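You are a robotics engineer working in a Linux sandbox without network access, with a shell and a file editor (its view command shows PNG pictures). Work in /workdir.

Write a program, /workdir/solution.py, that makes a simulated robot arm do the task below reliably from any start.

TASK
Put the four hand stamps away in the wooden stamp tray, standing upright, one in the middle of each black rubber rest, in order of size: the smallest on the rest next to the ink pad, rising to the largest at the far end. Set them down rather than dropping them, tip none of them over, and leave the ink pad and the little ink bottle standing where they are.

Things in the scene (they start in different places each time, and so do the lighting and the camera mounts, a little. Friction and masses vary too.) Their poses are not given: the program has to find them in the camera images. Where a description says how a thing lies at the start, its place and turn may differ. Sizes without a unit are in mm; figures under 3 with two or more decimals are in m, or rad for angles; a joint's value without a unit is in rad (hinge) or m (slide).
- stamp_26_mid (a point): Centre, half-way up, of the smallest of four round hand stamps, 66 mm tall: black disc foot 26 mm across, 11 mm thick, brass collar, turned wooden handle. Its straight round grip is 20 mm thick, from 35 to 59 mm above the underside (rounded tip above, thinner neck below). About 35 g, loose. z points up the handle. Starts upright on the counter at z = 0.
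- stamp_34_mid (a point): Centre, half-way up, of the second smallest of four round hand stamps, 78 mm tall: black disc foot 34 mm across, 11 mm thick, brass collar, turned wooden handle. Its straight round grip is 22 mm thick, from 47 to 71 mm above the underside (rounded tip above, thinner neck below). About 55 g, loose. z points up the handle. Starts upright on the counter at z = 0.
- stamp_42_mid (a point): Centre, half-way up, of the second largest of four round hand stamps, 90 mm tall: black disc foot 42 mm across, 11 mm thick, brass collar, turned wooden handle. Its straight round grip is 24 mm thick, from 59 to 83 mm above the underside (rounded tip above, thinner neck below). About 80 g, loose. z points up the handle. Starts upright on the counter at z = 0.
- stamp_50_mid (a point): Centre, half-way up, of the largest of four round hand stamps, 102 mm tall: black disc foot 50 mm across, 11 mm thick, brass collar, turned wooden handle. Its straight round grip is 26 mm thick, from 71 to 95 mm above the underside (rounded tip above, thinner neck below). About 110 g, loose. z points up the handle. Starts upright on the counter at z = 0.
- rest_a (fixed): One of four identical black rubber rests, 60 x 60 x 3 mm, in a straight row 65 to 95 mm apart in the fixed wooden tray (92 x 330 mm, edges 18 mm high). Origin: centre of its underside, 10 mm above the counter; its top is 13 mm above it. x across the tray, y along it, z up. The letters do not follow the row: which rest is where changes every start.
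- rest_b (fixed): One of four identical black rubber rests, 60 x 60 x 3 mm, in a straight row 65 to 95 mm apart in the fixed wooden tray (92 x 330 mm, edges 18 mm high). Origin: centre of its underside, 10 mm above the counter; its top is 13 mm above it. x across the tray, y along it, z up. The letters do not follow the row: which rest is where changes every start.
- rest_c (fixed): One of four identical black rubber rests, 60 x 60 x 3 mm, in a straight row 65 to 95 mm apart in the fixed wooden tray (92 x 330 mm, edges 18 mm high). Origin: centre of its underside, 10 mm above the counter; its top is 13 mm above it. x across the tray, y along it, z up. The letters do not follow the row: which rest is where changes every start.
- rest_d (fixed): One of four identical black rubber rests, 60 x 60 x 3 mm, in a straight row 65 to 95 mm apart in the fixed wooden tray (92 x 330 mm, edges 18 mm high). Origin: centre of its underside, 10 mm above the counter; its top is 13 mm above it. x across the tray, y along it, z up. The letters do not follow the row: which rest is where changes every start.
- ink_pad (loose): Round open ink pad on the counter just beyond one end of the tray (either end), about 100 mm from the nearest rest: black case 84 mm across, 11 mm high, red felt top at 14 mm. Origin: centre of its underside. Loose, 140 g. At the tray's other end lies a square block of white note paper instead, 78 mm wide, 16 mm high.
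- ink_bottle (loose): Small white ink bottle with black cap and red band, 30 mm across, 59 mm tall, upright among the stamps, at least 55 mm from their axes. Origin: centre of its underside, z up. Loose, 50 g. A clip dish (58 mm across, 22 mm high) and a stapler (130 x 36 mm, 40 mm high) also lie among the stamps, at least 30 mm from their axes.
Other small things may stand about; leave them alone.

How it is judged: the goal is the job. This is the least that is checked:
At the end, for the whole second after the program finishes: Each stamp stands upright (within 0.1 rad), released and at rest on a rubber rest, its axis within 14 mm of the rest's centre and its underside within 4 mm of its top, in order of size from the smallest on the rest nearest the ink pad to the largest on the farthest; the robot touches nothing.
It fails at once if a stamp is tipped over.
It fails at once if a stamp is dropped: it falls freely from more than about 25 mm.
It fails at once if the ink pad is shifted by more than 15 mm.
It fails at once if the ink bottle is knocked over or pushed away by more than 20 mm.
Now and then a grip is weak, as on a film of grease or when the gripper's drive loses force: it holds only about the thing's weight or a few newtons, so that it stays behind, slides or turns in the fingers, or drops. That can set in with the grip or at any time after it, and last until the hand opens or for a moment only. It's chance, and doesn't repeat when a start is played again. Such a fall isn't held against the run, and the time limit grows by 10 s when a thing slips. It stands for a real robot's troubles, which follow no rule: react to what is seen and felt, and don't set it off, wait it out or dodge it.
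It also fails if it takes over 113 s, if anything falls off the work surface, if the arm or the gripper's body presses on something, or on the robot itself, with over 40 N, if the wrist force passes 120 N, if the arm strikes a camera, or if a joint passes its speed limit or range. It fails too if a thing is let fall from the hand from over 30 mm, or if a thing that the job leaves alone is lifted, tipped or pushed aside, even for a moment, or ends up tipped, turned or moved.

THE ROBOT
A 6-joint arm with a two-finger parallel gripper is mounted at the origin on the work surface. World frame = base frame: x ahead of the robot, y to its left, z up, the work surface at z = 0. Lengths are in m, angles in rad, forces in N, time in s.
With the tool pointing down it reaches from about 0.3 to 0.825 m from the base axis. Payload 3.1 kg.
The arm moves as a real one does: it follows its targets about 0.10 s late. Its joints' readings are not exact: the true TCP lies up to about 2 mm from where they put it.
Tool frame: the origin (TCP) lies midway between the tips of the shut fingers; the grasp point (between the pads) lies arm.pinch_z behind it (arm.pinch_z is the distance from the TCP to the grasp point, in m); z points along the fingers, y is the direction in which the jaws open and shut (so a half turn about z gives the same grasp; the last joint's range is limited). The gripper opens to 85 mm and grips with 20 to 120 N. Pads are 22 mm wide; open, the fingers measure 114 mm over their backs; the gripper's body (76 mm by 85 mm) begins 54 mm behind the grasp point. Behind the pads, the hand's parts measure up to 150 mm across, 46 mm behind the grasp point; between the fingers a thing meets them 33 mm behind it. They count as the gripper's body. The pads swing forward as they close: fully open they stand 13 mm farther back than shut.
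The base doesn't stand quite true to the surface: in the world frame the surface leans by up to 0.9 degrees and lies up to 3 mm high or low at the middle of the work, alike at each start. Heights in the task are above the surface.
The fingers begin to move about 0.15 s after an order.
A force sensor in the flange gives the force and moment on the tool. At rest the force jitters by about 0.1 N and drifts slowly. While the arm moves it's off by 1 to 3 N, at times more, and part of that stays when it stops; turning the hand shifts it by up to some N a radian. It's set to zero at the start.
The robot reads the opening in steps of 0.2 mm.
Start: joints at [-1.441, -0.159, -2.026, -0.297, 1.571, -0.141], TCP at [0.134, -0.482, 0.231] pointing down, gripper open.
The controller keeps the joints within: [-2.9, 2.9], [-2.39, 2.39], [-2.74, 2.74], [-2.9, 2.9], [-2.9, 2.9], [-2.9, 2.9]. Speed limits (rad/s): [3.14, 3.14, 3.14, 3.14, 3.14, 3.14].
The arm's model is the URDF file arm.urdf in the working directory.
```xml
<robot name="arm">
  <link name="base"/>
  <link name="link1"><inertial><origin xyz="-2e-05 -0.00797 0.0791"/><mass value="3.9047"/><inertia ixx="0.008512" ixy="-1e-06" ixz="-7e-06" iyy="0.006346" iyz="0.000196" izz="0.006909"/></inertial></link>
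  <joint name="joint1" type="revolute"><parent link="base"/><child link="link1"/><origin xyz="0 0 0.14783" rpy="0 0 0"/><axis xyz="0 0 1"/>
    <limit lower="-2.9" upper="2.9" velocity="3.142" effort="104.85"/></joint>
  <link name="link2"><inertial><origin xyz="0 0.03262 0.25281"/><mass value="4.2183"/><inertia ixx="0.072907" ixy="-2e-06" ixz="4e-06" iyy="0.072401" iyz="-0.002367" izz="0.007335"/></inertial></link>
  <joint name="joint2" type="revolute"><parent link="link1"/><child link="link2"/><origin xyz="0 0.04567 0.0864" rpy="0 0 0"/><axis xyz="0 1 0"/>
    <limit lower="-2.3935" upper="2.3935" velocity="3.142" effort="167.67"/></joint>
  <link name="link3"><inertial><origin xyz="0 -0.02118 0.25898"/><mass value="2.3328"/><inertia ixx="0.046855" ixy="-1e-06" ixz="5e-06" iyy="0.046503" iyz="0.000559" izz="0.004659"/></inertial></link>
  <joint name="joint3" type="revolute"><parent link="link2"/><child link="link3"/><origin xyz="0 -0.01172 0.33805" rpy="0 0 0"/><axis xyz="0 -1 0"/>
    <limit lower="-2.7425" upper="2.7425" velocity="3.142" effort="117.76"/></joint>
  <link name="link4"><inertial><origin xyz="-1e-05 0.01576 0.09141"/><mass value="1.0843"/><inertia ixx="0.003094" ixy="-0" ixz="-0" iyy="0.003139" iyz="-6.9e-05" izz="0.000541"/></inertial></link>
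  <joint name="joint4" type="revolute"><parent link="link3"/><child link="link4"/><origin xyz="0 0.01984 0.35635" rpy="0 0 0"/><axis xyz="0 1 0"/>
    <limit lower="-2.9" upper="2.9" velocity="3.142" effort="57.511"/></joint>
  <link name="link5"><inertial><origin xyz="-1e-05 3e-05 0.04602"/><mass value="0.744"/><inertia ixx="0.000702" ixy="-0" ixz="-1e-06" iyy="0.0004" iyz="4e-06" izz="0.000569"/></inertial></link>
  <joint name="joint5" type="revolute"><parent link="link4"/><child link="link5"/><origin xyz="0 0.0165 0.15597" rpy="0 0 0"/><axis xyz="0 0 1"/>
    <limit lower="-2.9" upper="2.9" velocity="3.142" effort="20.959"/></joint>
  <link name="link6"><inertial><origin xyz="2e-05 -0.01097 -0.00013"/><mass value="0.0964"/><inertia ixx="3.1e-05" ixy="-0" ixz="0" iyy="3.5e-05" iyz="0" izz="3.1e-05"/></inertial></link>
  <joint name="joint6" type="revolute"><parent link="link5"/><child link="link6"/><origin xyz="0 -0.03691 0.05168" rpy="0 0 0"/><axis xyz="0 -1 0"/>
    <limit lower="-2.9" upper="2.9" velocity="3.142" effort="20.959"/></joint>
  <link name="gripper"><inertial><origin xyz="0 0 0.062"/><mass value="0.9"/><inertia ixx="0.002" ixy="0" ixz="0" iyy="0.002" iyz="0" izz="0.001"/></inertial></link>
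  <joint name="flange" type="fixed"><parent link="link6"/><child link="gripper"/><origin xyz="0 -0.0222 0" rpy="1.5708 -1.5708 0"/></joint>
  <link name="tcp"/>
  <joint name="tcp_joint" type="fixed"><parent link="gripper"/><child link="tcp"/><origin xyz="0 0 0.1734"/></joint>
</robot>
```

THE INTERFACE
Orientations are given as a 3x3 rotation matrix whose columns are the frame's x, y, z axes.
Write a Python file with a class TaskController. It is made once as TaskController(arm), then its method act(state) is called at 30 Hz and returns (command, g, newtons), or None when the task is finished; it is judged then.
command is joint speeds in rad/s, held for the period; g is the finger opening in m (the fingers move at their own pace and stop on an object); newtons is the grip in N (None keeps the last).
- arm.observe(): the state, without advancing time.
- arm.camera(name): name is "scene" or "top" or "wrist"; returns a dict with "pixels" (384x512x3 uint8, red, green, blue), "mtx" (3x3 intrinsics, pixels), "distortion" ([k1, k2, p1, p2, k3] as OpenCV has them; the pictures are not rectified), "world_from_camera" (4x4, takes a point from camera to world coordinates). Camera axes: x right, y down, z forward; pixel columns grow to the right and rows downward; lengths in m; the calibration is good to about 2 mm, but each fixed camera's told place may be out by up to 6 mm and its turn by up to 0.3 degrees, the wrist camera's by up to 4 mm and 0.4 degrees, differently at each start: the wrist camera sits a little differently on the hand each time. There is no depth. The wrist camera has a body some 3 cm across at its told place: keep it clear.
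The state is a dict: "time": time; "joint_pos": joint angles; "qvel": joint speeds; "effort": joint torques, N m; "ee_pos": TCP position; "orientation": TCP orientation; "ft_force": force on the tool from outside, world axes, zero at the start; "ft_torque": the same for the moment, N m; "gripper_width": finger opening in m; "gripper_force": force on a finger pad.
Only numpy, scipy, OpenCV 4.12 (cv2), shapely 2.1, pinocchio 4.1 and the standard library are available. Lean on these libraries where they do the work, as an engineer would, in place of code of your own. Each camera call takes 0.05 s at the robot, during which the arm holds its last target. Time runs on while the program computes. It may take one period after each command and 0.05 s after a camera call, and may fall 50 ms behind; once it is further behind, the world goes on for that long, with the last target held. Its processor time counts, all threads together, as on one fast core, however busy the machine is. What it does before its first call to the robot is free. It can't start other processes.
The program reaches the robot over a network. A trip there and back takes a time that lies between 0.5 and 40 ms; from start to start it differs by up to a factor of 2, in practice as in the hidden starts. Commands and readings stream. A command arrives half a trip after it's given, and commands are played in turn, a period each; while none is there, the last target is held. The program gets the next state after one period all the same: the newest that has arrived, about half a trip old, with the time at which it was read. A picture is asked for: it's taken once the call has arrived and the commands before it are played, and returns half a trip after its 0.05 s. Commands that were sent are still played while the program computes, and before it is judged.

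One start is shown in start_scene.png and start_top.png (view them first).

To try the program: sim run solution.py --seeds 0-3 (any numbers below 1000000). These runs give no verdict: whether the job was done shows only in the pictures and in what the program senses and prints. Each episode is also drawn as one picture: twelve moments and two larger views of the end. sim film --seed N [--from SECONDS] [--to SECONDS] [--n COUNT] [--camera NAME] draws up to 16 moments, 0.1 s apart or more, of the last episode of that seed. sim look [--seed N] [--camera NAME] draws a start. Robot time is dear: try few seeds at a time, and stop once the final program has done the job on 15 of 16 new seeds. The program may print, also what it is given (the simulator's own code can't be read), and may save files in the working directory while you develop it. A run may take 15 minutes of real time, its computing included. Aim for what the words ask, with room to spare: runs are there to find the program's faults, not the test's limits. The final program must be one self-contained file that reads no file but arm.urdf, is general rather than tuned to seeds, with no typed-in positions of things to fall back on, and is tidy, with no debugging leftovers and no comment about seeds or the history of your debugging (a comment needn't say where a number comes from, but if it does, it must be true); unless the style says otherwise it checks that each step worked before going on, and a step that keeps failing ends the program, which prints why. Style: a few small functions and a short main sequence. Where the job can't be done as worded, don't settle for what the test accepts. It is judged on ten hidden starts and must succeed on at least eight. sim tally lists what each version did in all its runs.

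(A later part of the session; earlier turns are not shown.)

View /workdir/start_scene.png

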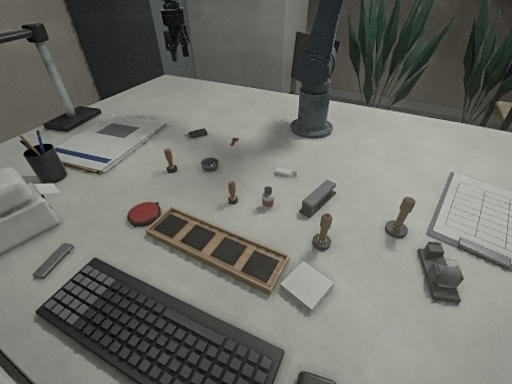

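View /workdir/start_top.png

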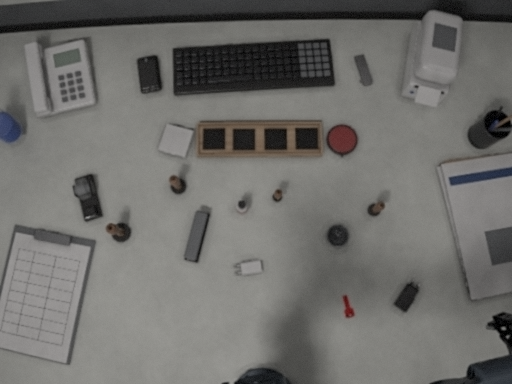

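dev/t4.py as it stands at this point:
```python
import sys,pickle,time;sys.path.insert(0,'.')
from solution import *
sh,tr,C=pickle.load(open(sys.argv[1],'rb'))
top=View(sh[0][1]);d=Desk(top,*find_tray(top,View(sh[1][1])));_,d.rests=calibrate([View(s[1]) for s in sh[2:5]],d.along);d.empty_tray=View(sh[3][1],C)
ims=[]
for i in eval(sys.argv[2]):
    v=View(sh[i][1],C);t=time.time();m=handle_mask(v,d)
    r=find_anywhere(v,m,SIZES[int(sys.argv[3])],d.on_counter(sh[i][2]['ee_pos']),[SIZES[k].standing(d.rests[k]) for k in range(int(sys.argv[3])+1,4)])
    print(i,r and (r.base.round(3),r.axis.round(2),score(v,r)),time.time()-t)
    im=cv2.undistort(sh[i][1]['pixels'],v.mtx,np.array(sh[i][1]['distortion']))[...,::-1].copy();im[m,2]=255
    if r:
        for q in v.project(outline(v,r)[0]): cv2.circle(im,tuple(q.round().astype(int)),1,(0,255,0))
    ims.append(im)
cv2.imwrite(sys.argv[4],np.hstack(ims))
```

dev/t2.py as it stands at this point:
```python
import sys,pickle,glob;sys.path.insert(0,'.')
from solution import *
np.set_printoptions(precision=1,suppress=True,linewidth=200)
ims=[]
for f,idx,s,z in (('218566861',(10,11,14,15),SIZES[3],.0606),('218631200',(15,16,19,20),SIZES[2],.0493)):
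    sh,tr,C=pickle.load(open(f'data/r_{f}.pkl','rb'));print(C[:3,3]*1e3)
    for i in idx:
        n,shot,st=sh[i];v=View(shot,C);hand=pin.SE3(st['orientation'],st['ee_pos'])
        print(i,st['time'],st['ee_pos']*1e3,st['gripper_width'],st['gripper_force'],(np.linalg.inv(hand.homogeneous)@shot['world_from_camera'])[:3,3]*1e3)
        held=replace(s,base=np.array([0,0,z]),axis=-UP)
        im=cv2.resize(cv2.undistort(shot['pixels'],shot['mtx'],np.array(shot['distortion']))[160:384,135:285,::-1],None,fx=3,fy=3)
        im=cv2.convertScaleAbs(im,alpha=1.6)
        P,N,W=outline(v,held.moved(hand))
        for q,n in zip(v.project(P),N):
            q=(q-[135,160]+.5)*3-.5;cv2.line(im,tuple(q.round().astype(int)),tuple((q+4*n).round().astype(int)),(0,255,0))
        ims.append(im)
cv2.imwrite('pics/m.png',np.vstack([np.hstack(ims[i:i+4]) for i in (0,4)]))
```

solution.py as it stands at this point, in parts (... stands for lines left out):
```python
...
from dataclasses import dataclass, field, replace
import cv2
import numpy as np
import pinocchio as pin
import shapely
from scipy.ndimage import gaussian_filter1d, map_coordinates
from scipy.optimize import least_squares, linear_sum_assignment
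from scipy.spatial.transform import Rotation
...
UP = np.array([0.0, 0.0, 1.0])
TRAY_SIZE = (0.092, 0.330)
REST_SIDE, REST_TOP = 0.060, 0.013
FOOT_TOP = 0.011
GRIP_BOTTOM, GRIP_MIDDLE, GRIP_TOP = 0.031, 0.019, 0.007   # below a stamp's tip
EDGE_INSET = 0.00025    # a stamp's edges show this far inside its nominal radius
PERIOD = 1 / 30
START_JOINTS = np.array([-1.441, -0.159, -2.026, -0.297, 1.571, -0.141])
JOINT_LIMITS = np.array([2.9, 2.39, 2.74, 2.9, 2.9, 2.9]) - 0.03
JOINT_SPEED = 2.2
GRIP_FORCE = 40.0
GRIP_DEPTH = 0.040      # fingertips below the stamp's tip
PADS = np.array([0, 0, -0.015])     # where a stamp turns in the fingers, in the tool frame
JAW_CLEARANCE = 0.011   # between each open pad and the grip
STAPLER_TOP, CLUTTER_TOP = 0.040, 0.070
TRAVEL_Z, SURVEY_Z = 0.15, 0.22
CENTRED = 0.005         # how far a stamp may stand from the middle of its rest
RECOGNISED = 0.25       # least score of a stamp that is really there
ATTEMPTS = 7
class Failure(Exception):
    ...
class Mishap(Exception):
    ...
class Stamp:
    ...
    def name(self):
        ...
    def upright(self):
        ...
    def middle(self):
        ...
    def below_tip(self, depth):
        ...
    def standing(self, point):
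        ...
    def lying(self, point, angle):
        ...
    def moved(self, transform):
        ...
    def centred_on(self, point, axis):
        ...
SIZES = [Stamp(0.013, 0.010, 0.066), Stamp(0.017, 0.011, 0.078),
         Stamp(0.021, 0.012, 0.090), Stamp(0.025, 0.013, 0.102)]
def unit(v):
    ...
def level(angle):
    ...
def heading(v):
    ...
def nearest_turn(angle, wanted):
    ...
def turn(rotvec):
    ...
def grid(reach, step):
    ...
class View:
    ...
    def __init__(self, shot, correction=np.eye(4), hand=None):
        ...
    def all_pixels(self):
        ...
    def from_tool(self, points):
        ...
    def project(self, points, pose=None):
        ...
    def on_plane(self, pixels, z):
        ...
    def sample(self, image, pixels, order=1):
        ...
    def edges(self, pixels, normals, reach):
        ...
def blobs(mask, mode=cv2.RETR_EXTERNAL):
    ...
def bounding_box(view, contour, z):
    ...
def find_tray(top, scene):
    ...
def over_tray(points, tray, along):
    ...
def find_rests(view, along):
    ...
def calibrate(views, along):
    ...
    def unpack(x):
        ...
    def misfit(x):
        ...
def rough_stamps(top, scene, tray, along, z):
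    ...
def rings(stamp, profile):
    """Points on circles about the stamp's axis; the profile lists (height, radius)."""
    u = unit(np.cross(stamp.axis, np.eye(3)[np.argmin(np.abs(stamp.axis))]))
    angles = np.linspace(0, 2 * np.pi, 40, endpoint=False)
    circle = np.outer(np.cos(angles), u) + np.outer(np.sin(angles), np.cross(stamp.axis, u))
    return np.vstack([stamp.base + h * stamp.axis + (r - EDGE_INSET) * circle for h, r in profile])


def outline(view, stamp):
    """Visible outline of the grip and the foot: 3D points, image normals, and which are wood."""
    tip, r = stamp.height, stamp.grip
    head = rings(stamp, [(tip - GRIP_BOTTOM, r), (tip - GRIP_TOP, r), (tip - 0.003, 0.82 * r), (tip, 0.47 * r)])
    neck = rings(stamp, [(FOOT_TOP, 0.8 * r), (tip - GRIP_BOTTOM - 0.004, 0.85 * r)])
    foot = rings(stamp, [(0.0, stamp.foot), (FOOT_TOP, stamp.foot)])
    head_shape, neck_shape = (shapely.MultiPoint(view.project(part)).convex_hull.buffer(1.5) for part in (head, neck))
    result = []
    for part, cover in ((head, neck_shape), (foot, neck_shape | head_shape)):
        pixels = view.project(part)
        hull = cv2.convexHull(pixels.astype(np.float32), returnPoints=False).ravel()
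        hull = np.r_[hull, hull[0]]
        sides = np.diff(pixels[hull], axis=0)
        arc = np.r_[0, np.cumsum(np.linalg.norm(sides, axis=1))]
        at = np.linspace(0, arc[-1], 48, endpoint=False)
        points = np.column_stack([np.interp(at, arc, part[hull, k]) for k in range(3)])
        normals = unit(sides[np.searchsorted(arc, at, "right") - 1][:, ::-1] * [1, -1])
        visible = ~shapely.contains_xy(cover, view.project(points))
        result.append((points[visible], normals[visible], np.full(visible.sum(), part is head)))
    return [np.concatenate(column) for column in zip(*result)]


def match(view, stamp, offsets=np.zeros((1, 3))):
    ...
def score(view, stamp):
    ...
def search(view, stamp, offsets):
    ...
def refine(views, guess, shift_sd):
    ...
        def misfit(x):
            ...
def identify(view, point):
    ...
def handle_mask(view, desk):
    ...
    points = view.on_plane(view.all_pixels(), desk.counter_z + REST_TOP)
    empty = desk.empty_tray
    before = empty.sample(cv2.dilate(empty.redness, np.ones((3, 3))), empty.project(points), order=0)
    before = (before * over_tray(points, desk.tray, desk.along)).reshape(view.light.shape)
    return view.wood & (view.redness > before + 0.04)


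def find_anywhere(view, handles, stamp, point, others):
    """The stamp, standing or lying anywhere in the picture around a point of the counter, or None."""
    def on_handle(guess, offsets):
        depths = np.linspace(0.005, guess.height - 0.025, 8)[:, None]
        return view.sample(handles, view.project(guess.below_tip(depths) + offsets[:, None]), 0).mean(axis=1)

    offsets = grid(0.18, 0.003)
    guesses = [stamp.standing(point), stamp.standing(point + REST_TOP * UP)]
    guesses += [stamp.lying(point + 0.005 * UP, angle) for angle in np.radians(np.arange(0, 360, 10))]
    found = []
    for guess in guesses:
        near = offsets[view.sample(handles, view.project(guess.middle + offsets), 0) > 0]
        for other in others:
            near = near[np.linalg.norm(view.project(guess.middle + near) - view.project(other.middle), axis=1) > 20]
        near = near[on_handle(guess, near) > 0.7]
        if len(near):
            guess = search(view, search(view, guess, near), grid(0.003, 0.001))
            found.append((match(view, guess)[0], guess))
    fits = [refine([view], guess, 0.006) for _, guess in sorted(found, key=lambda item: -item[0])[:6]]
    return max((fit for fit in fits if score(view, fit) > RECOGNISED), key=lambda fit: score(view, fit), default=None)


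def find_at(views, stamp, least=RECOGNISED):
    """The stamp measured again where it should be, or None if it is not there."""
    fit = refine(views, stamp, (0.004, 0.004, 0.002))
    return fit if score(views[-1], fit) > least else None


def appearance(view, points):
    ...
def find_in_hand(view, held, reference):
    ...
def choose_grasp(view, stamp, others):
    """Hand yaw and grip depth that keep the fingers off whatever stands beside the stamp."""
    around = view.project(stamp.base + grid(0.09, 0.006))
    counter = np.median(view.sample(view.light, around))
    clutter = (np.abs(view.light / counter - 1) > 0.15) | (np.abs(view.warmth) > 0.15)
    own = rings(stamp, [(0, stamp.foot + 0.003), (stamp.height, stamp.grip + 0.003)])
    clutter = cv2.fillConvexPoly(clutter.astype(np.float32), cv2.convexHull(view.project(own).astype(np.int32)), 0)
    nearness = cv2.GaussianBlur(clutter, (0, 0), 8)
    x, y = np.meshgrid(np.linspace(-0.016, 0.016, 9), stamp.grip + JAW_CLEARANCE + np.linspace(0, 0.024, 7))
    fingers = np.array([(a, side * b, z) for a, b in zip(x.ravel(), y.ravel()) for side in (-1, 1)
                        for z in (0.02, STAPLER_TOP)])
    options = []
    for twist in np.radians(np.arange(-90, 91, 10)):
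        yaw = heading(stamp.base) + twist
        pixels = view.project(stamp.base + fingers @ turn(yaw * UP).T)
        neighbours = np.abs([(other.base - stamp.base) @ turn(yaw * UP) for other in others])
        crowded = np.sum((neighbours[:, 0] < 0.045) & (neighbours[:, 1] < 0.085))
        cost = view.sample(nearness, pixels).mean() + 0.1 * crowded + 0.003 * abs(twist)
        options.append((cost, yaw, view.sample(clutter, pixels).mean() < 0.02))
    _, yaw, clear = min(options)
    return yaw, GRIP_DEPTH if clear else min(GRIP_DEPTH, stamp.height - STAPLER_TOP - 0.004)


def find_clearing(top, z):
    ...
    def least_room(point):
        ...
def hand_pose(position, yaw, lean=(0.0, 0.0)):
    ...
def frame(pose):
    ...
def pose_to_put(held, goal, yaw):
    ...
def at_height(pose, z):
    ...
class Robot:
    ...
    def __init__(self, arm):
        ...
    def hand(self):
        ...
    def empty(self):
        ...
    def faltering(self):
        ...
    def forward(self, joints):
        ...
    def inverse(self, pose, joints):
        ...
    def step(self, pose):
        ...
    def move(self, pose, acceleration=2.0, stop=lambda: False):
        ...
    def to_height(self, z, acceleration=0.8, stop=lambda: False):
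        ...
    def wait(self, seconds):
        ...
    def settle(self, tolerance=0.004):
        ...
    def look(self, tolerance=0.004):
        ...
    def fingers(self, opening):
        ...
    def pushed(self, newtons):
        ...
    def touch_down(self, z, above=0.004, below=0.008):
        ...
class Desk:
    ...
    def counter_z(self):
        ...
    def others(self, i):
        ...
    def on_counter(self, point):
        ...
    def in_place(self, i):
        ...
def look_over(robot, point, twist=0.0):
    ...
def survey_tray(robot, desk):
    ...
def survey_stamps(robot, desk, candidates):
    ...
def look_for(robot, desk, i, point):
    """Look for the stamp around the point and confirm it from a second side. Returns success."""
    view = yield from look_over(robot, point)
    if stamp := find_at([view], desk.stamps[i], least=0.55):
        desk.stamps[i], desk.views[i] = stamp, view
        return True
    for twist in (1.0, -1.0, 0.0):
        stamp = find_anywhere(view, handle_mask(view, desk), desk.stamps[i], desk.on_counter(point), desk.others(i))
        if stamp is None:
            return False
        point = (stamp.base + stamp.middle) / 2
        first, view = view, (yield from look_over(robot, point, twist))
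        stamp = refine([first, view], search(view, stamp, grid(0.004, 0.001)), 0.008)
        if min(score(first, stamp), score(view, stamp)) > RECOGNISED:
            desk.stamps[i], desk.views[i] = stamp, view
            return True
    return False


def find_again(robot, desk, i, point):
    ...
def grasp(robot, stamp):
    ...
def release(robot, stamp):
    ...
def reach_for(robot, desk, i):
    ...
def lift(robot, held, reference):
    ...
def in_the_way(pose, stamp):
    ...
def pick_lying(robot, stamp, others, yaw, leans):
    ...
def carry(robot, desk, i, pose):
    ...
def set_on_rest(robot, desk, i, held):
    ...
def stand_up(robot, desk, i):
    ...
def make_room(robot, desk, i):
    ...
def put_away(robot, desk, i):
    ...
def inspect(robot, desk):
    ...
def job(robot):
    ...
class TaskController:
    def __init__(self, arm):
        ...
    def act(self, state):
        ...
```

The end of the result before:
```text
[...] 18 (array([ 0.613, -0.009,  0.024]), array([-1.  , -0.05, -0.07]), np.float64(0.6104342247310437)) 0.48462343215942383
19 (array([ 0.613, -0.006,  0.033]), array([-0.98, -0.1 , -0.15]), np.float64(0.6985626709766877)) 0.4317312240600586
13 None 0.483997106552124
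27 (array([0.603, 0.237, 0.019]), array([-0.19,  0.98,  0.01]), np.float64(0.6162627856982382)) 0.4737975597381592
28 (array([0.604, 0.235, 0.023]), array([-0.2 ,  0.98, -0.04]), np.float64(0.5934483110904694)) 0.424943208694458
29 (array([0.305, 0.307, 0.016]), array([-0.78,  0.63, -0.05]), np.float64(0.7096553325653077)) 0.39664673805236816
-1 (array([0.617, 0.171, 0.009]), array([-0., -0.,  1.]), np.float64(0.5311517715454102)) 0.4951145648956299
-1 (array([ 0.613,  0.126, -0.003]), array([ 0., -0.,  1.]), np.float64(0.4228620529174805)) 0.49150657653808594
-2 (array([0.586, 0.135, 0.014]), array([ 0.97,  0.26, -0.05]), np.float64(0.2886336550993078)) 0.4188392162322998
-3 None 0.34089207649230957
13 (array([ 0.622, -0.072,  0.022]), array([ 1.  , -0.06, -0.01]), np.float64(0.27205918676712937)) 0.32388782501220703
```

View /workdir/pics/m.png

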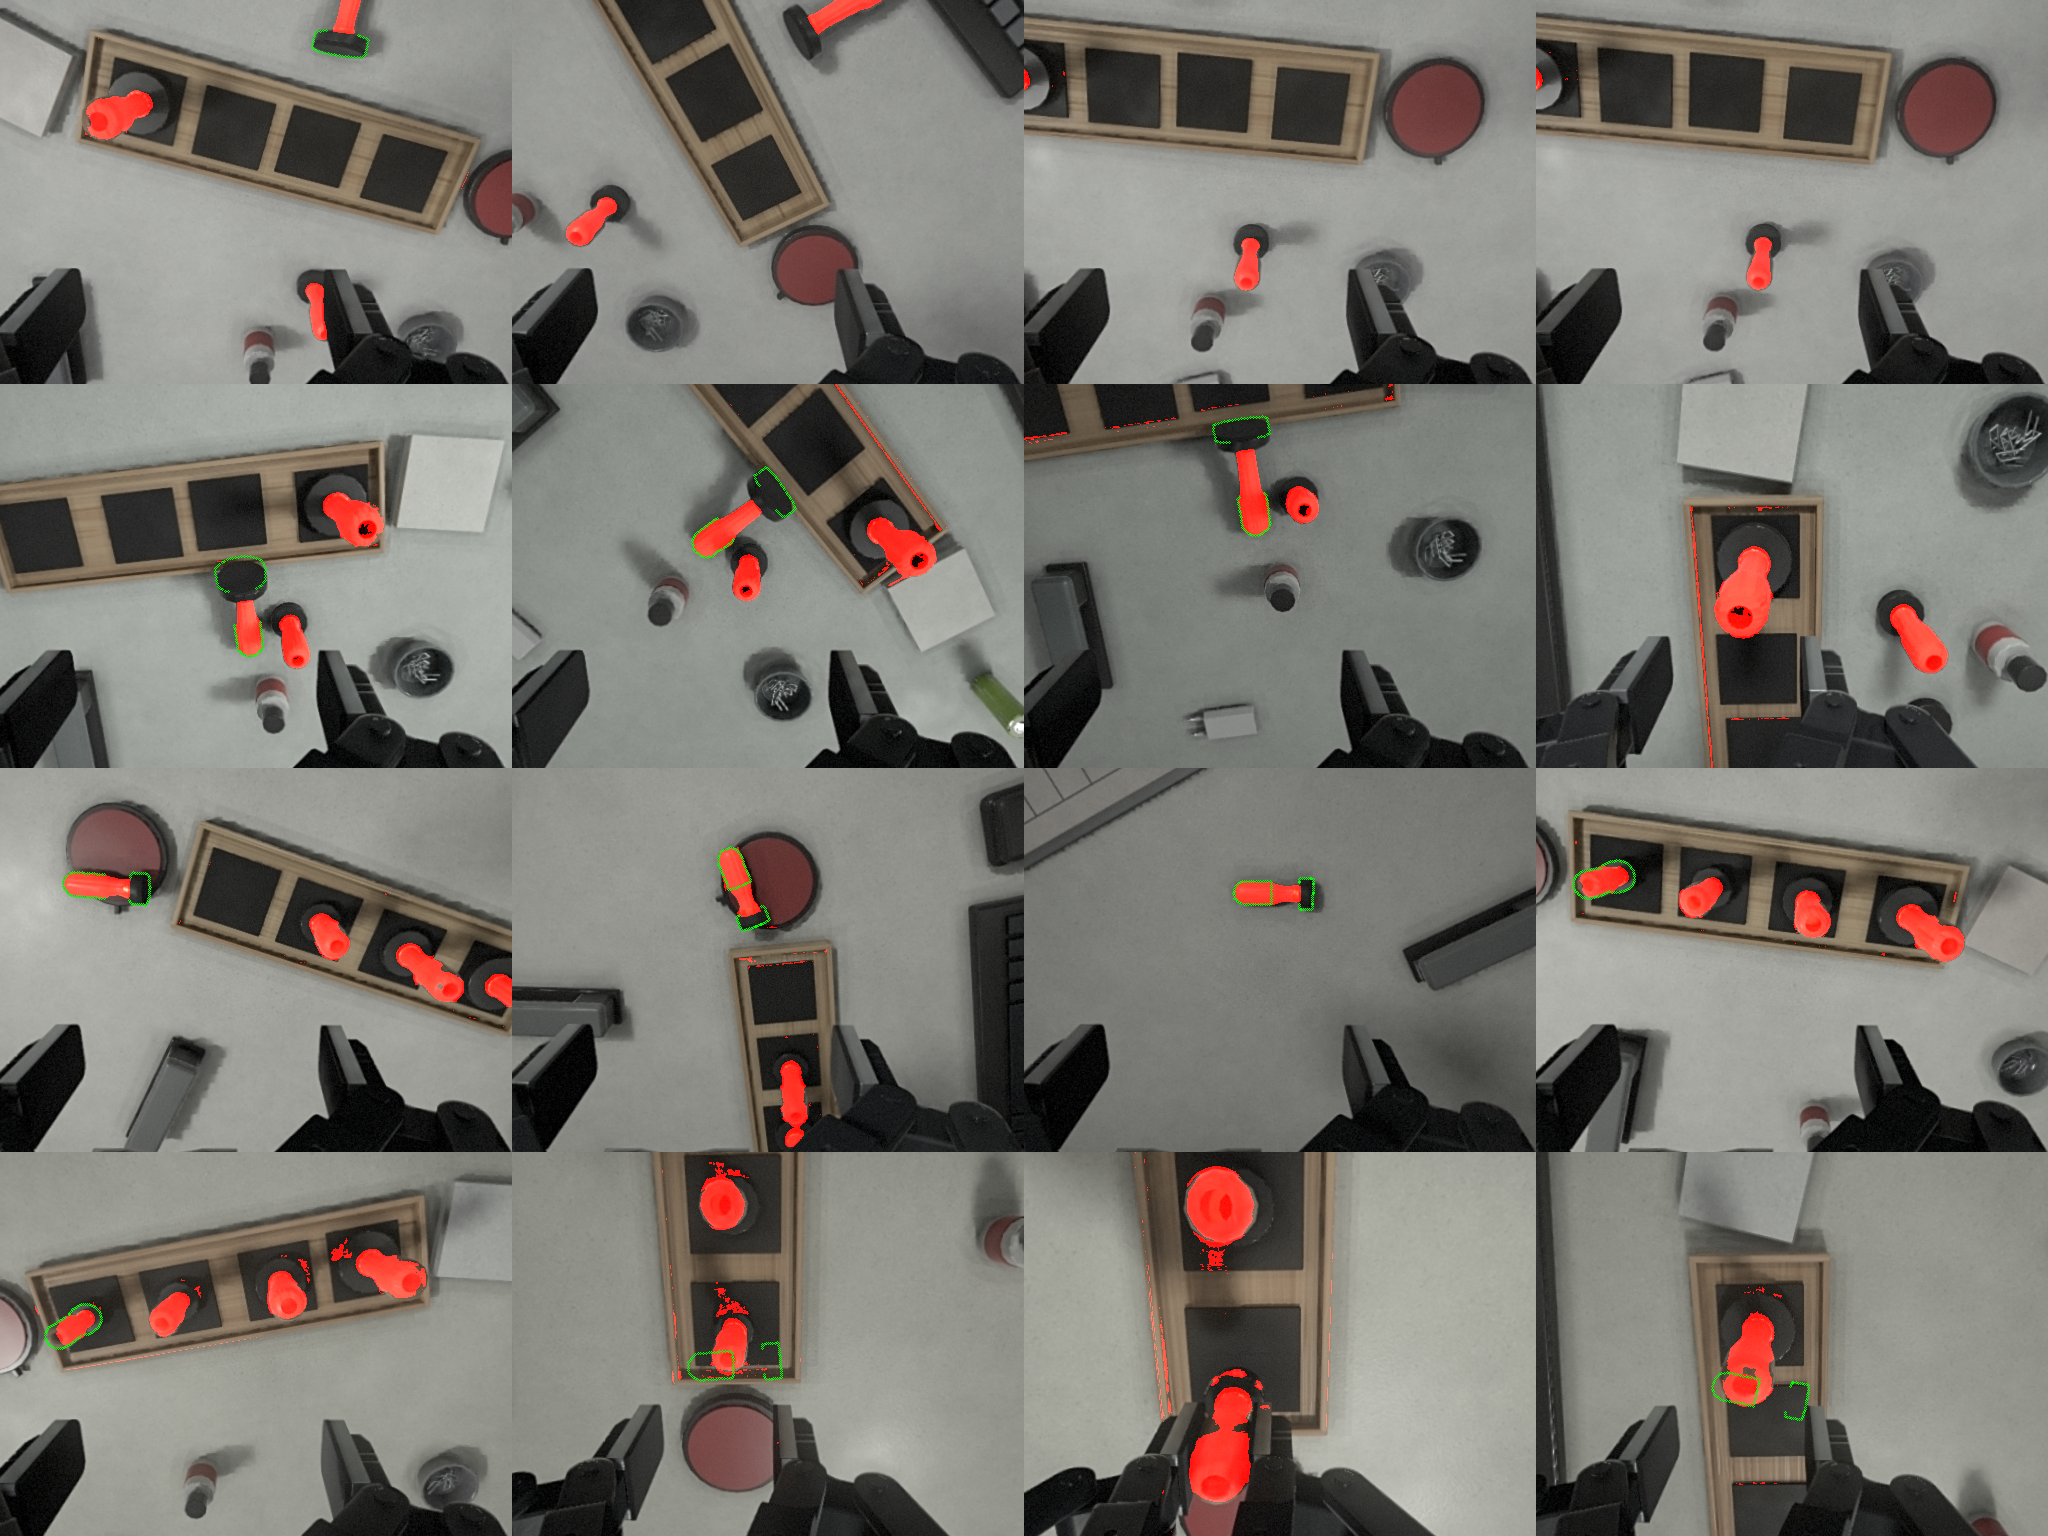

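```bash
cd /workdir; python - <<'E'
s=open('solution.py').read()
def rep(a,b,n=1):
    global s
    assert s.count(a)==n,(s.count(a),a)
    s=s.replace(a,b)
def between(a,b,new):
    global s
    i=s.index(a);j=s.index(b,i);s=s[:i]+new+s[j:]
between("def outline(","    head_shape, neck_shape",'''def parts(stamp):
    """Point sets whose convex hulls are the stamp's head (grip and tip), neck and foot."""
    tip, r = stamp.height, stamp.grip
    return (rings(stamp, [(tip - GRIP_BOTTOM, r), (tip - GRIP_TOP, r), (tip - 0.003, 0.82 * r), (tip, 0.47 * r)]),
            rings(stamp, [(FOOT_TOP, 0.8 * r), (tip - GRIP_BOTTOM - 0.004, 0.85 * r)]),
            rings(stamp, [(0.0, stamp.foot), (FOOT_TOP, stamp.foot)]))


def silhouette(view, *convex_parts):
    mask = np.zeros(view.light.shape, np.uint8)
    for part in convex_parts:
        cv2.fillConvexPoly(mask, cv2.convexHull(view.project(part).round().astype(np.int32)), 1)
    return mask


def outline(view, stamp):
    """Visible outline of the head and the foot: 3D points, image normals, and which are wood."""
    head, neck, foot = parts(stamp)
''')
rep("clutter = cv2.fillConvexPoly(clutter.astype(np.float32), cv2.convexHull(view.project(own).astype(np.int32)), 0)","clutter = (clutter & (silhouette(view, own) == 0)).astype(np.float32)")
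between("def find_anywhere","def find_at",'''def overlap(view, handles, stamp):
    """Intersection over union of the stamp's handle and the handle pixels about it."""
    model = silhouette(view, *parts(stamp)[:2])
    seen = handles & (cv2.dilate(model, np.ones((25, 25), np.uint8)) > 0)
    return np.sum(seen & (model > 0)) / max(np.sum(seen | (model > 0)), 1)


def find_anywhere(view, desk, i, point):
    """Stamp i, standing or lying anywhere in the picture around the point, or None."""
    stamp, point, handles = desk.stamps[i], desk.on_counter(point), handle_mask(view, desk)
    offsets = grid(0.18, 0.003)
    offsets[:, 2] = REST_TOP * over_tray(point + offsets, desk.tray, desk.along)
    depths = np.linspace(0.005, stamp.height - 0.025, 8)[:, None]
    found = []
    for guess in [stamp.standing(point)] + [stamp.lying(point, angle) for angle in np.radians(range(0, 360, 10))]:
        near = offsets[view.sample(handles, view.project(guess.middle + offsets), 0) > 0]
        for other in desk.others(i):
            near = near[np.linalg.norm(view.project(guess.middle + near) - view.project(other.middle), axis=1) > 20]
        near = near[view.sample(handles, view.project(guess.below_tip(depths) + near[:, None]), 0).mean(axis=1) > 0.7]
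        if len(near):
            guess = search(view, search(view, guess, near), grid(0.003, 0.001))
            found.append((match(view, guess)[0] * overlap(view, handles, guess), guess))
    fits = [refine([view], guess, 0.005) for _, guess in sorted(found, key=lambda item: -item[0])[:5]]
    rated = [(score(view, fit), overlap(view, handles, fit), fit) for fit in fits]
    rated = [(edges * area ** 2, fit) for edges, area, fit in rated if edges > RECOGNISED and area > 0.5]
    return max(rated, key=lambda item: item[0])[1] if rated else None


''')
rep("find_anywhere(view, handle_mask(view, desk), desk.stamps[i], desk.on_counter(point), desk.others(i))","find_anywhere(view, desk, i, point)")
open('solution.py','w').write(s)
t=open('dev/t4.py').read()
t=t.replace("    r=find_anywhere(v,m,SIZES[int(sys.argv[3])],d.on_counter(sh[i][2]['ee_pos']),[SIZES[k].standing(d.rests[k]) for k in range(int(sys.argv[3])+1,4)])","    K=int(sys.argv[3]);d.stamps=[SIZES[k].standing(d.rests[k]+(k<K)) for k in range(4)];r=find_anywhere(v,d,K,sh[i][2]['ee_pos'])").replace("score(v,r))","score(v,r),overlap(v,m,r)),d.rests[K].round(3)")
open('dev/t4.py','w').write(t)
E
python dev/t4.py data/r_219093914.pkl "(17,18,19,21)" 2 pics/a.png; python dev/t4.py data/r_219075216.pkl "(17,18,19,13)" 2 pics/b.png;python dev/t4.py data/r_218616050.pkl "(27,28,29,-1)" 0 pics/c.png; python dev/t4.py data/r_218958818.pkl "(-1,-2,-3,13)" 0 pics/d.png
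cat > dev/t5.py <<'E'
import sys,pickle,glob;sys.path.insert(0,'.')
from solution import *
np.set_printoptions(precision=2,suppress=True,linewidth=200)
R={'true':[],'empty':[],'off10':[]}
for f in ['218907495','218882943','218882768','218886899','218974435','218958818','219104301']:
    sh,tr,C=pickle.load(open(f'data/r_{f}.pkl','rb'))
    top=View(sh[0][1]);d=Desk(top,*find_tray(top,View(sh[1][1])));_,d.rests=calibrate([View(s[1]) for s in sh[2:5]],d.along);d.empty_tray=View(sh[3][1],C)
    def ev(tag,v,m,s,k):
        r=refine([v],s,(.004,.004,.002));R[tag].append((score(v,r),overlap(v,m,r),1e3*np.linalg.norm((r.base-d.rests[k])[:2])))
    for j,(n,shot,st) in enumerate(sh[5:],5):
        ks=[k for k in range(4) if np.linalg.norm((st['ee_pos']-d.rests[k])[:2])<.008 and st['gripper_width']>.04] if j<len(sh)-1 else range(4)
        for k in ks:
            v=View(shot,C);m=handle_mask(v,d);ev('true',v,m,SIZES[k].standing(d.rests[k]),k)
            for a in (0,1.57,3.14,4.7): ev('off10',v,m,SIZES[k].standing(d.rests[k]+.01*level(a)),k) if 0 else (lambda r:R['off10'].append((score(v,r),overlap(v,m,r),1e3*np.linalg.norm((r.base-d.rests[k]-.01*level(a))[:2]))))(refine([v],SIZES[k].standing(d.rests[k]+.01*level(a)),(.004,.004,.002)))
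    v=View(sh[4][1],C);m=handle_mask(v,d)
    for k in range(4): ev('empty',v,m,SIZES[k].standing(d.rests[k]),k)
for k,v in R.items():
    v=np.array(v)
    if k=='off10': v=v[v[:,2]<5]
    print(k,len(v));print(np.percentile(v,[0,5,50,95,100],axis=0).T)
E
python dev/t5.py
```

```text
17 (array([ 0.71 , -0.069,  0.019]), array([ 0.98, -0.15, -0.11]), np.float64(0.39968308690306426), np.float64(0.6248821866163996)) [0.646 0.015 0.013] 0.40067434310913086
18 (array([ 0.711, -0.067,  0.019]), array([ 0.98, -0.17, -0.11]), np.float64(0.3439981256212507), np.float64(0.7102199223803364)) [0.646 0.015 0.013] 0.41445231437683105
19 None [0.646 0.015 0.013] 0.27730822563171387
21 None [0.646 0.015 0.013] 0.298248291015625
17 (array([ 0.608, -0.006,  0.027]), array([-0.97, -0.11, -0.2 ]), np.float64(0.6319121360778809), np.float64(0.6304118268215417)) [0.654 0.004 0.013] 0.3547844886779785
18 (array([ 0.612, -0.009,  0.027]), array([-0.99, -0.06, -0.14]), np.float64(0.6734985151848236), np.float64(0.7368642286675073)) [0.654 0.004 0.013] 0.3603205680847168
19 (array([ 0.613, -0.006,  0.031]), array([-0.98, -0.1 , -0.15]), np.float64(0.6783373768513019), np.float64(0.748314606741573)) [0.654 0.004 0.013] 0.3415360450744629
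13 None [0.654 0.004 0.013] 0.3761770725250244
27 (array([0.602, 0.238, 0.015]), array([-0.19,  0.98,  0.01]), np.float64(0.6386605532545793), np.float64(0.8713745271122321)) [0.618 0.164 0.013] 0.5177505016326904
28 (array([0.604, 0.234, 0.019]), array([-0.2 ,  0.98, -0.04]), np.float64(0.5406412468070075), np.float64(0.8594730238393977)) [0.618 0.164 0.013] 0.4803793430328369
29 (array([0.305, 0.307, 0.015]), array([-0.78,  0.63, -0.05]), np.float64(0.7083523273468018), np.float64(0.8572409059711736)) [0.618 0.164 0.013] 0.430178165435791
-1 (array([0.617, 0.171, 0.01 ]), array([-0., -0.,  1.]), np.float64(0.5221695355747057), np.float64(0.7316341829085458)) [0.618 0.164 0.013] 0.543018102645874
-1 (array([ 0.635, -0.174,  0.024]), array([ 0.47,  0.88, -0.02]), np.float64(0.28427512804667154), np.float64(0.6805309734513274)) [0.62  0.114 0.013] 0.3582420349121094
-2 (array([0.621, 0.125, 0.01 ]), array([-0., -0.,  1.]), np.float64(0.2674911302678725), np.float64(0.5445746306673459)) [0.62  0.114 0.013] 0.3368210792541504
-3 None [0.62  0.114 0.013] 0.4233067035675049
13 None [0.62  0.114 0.013] 0.42536020278930664
true 56
[[0.29 0.35 0.51 0.7  0.74]
 [0.71 0.76 0.87 0.92 0.92]
 [0.2  0.3  1.22 2.28 2.75]]
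empty 28
[[0.   0.   0.01 0.06 0.08]
 [0.   0.   0.   0.01 0.04]
 [0.24 0.49 1.64 3.61 3.69]]
off10 224
[[0.   0.04 0.1  0.21 0.3 ]
 [0.19 0.27 0.41 0.6  0.83]
 [0.25 0.39 1.67 3.43 4.76]]
```

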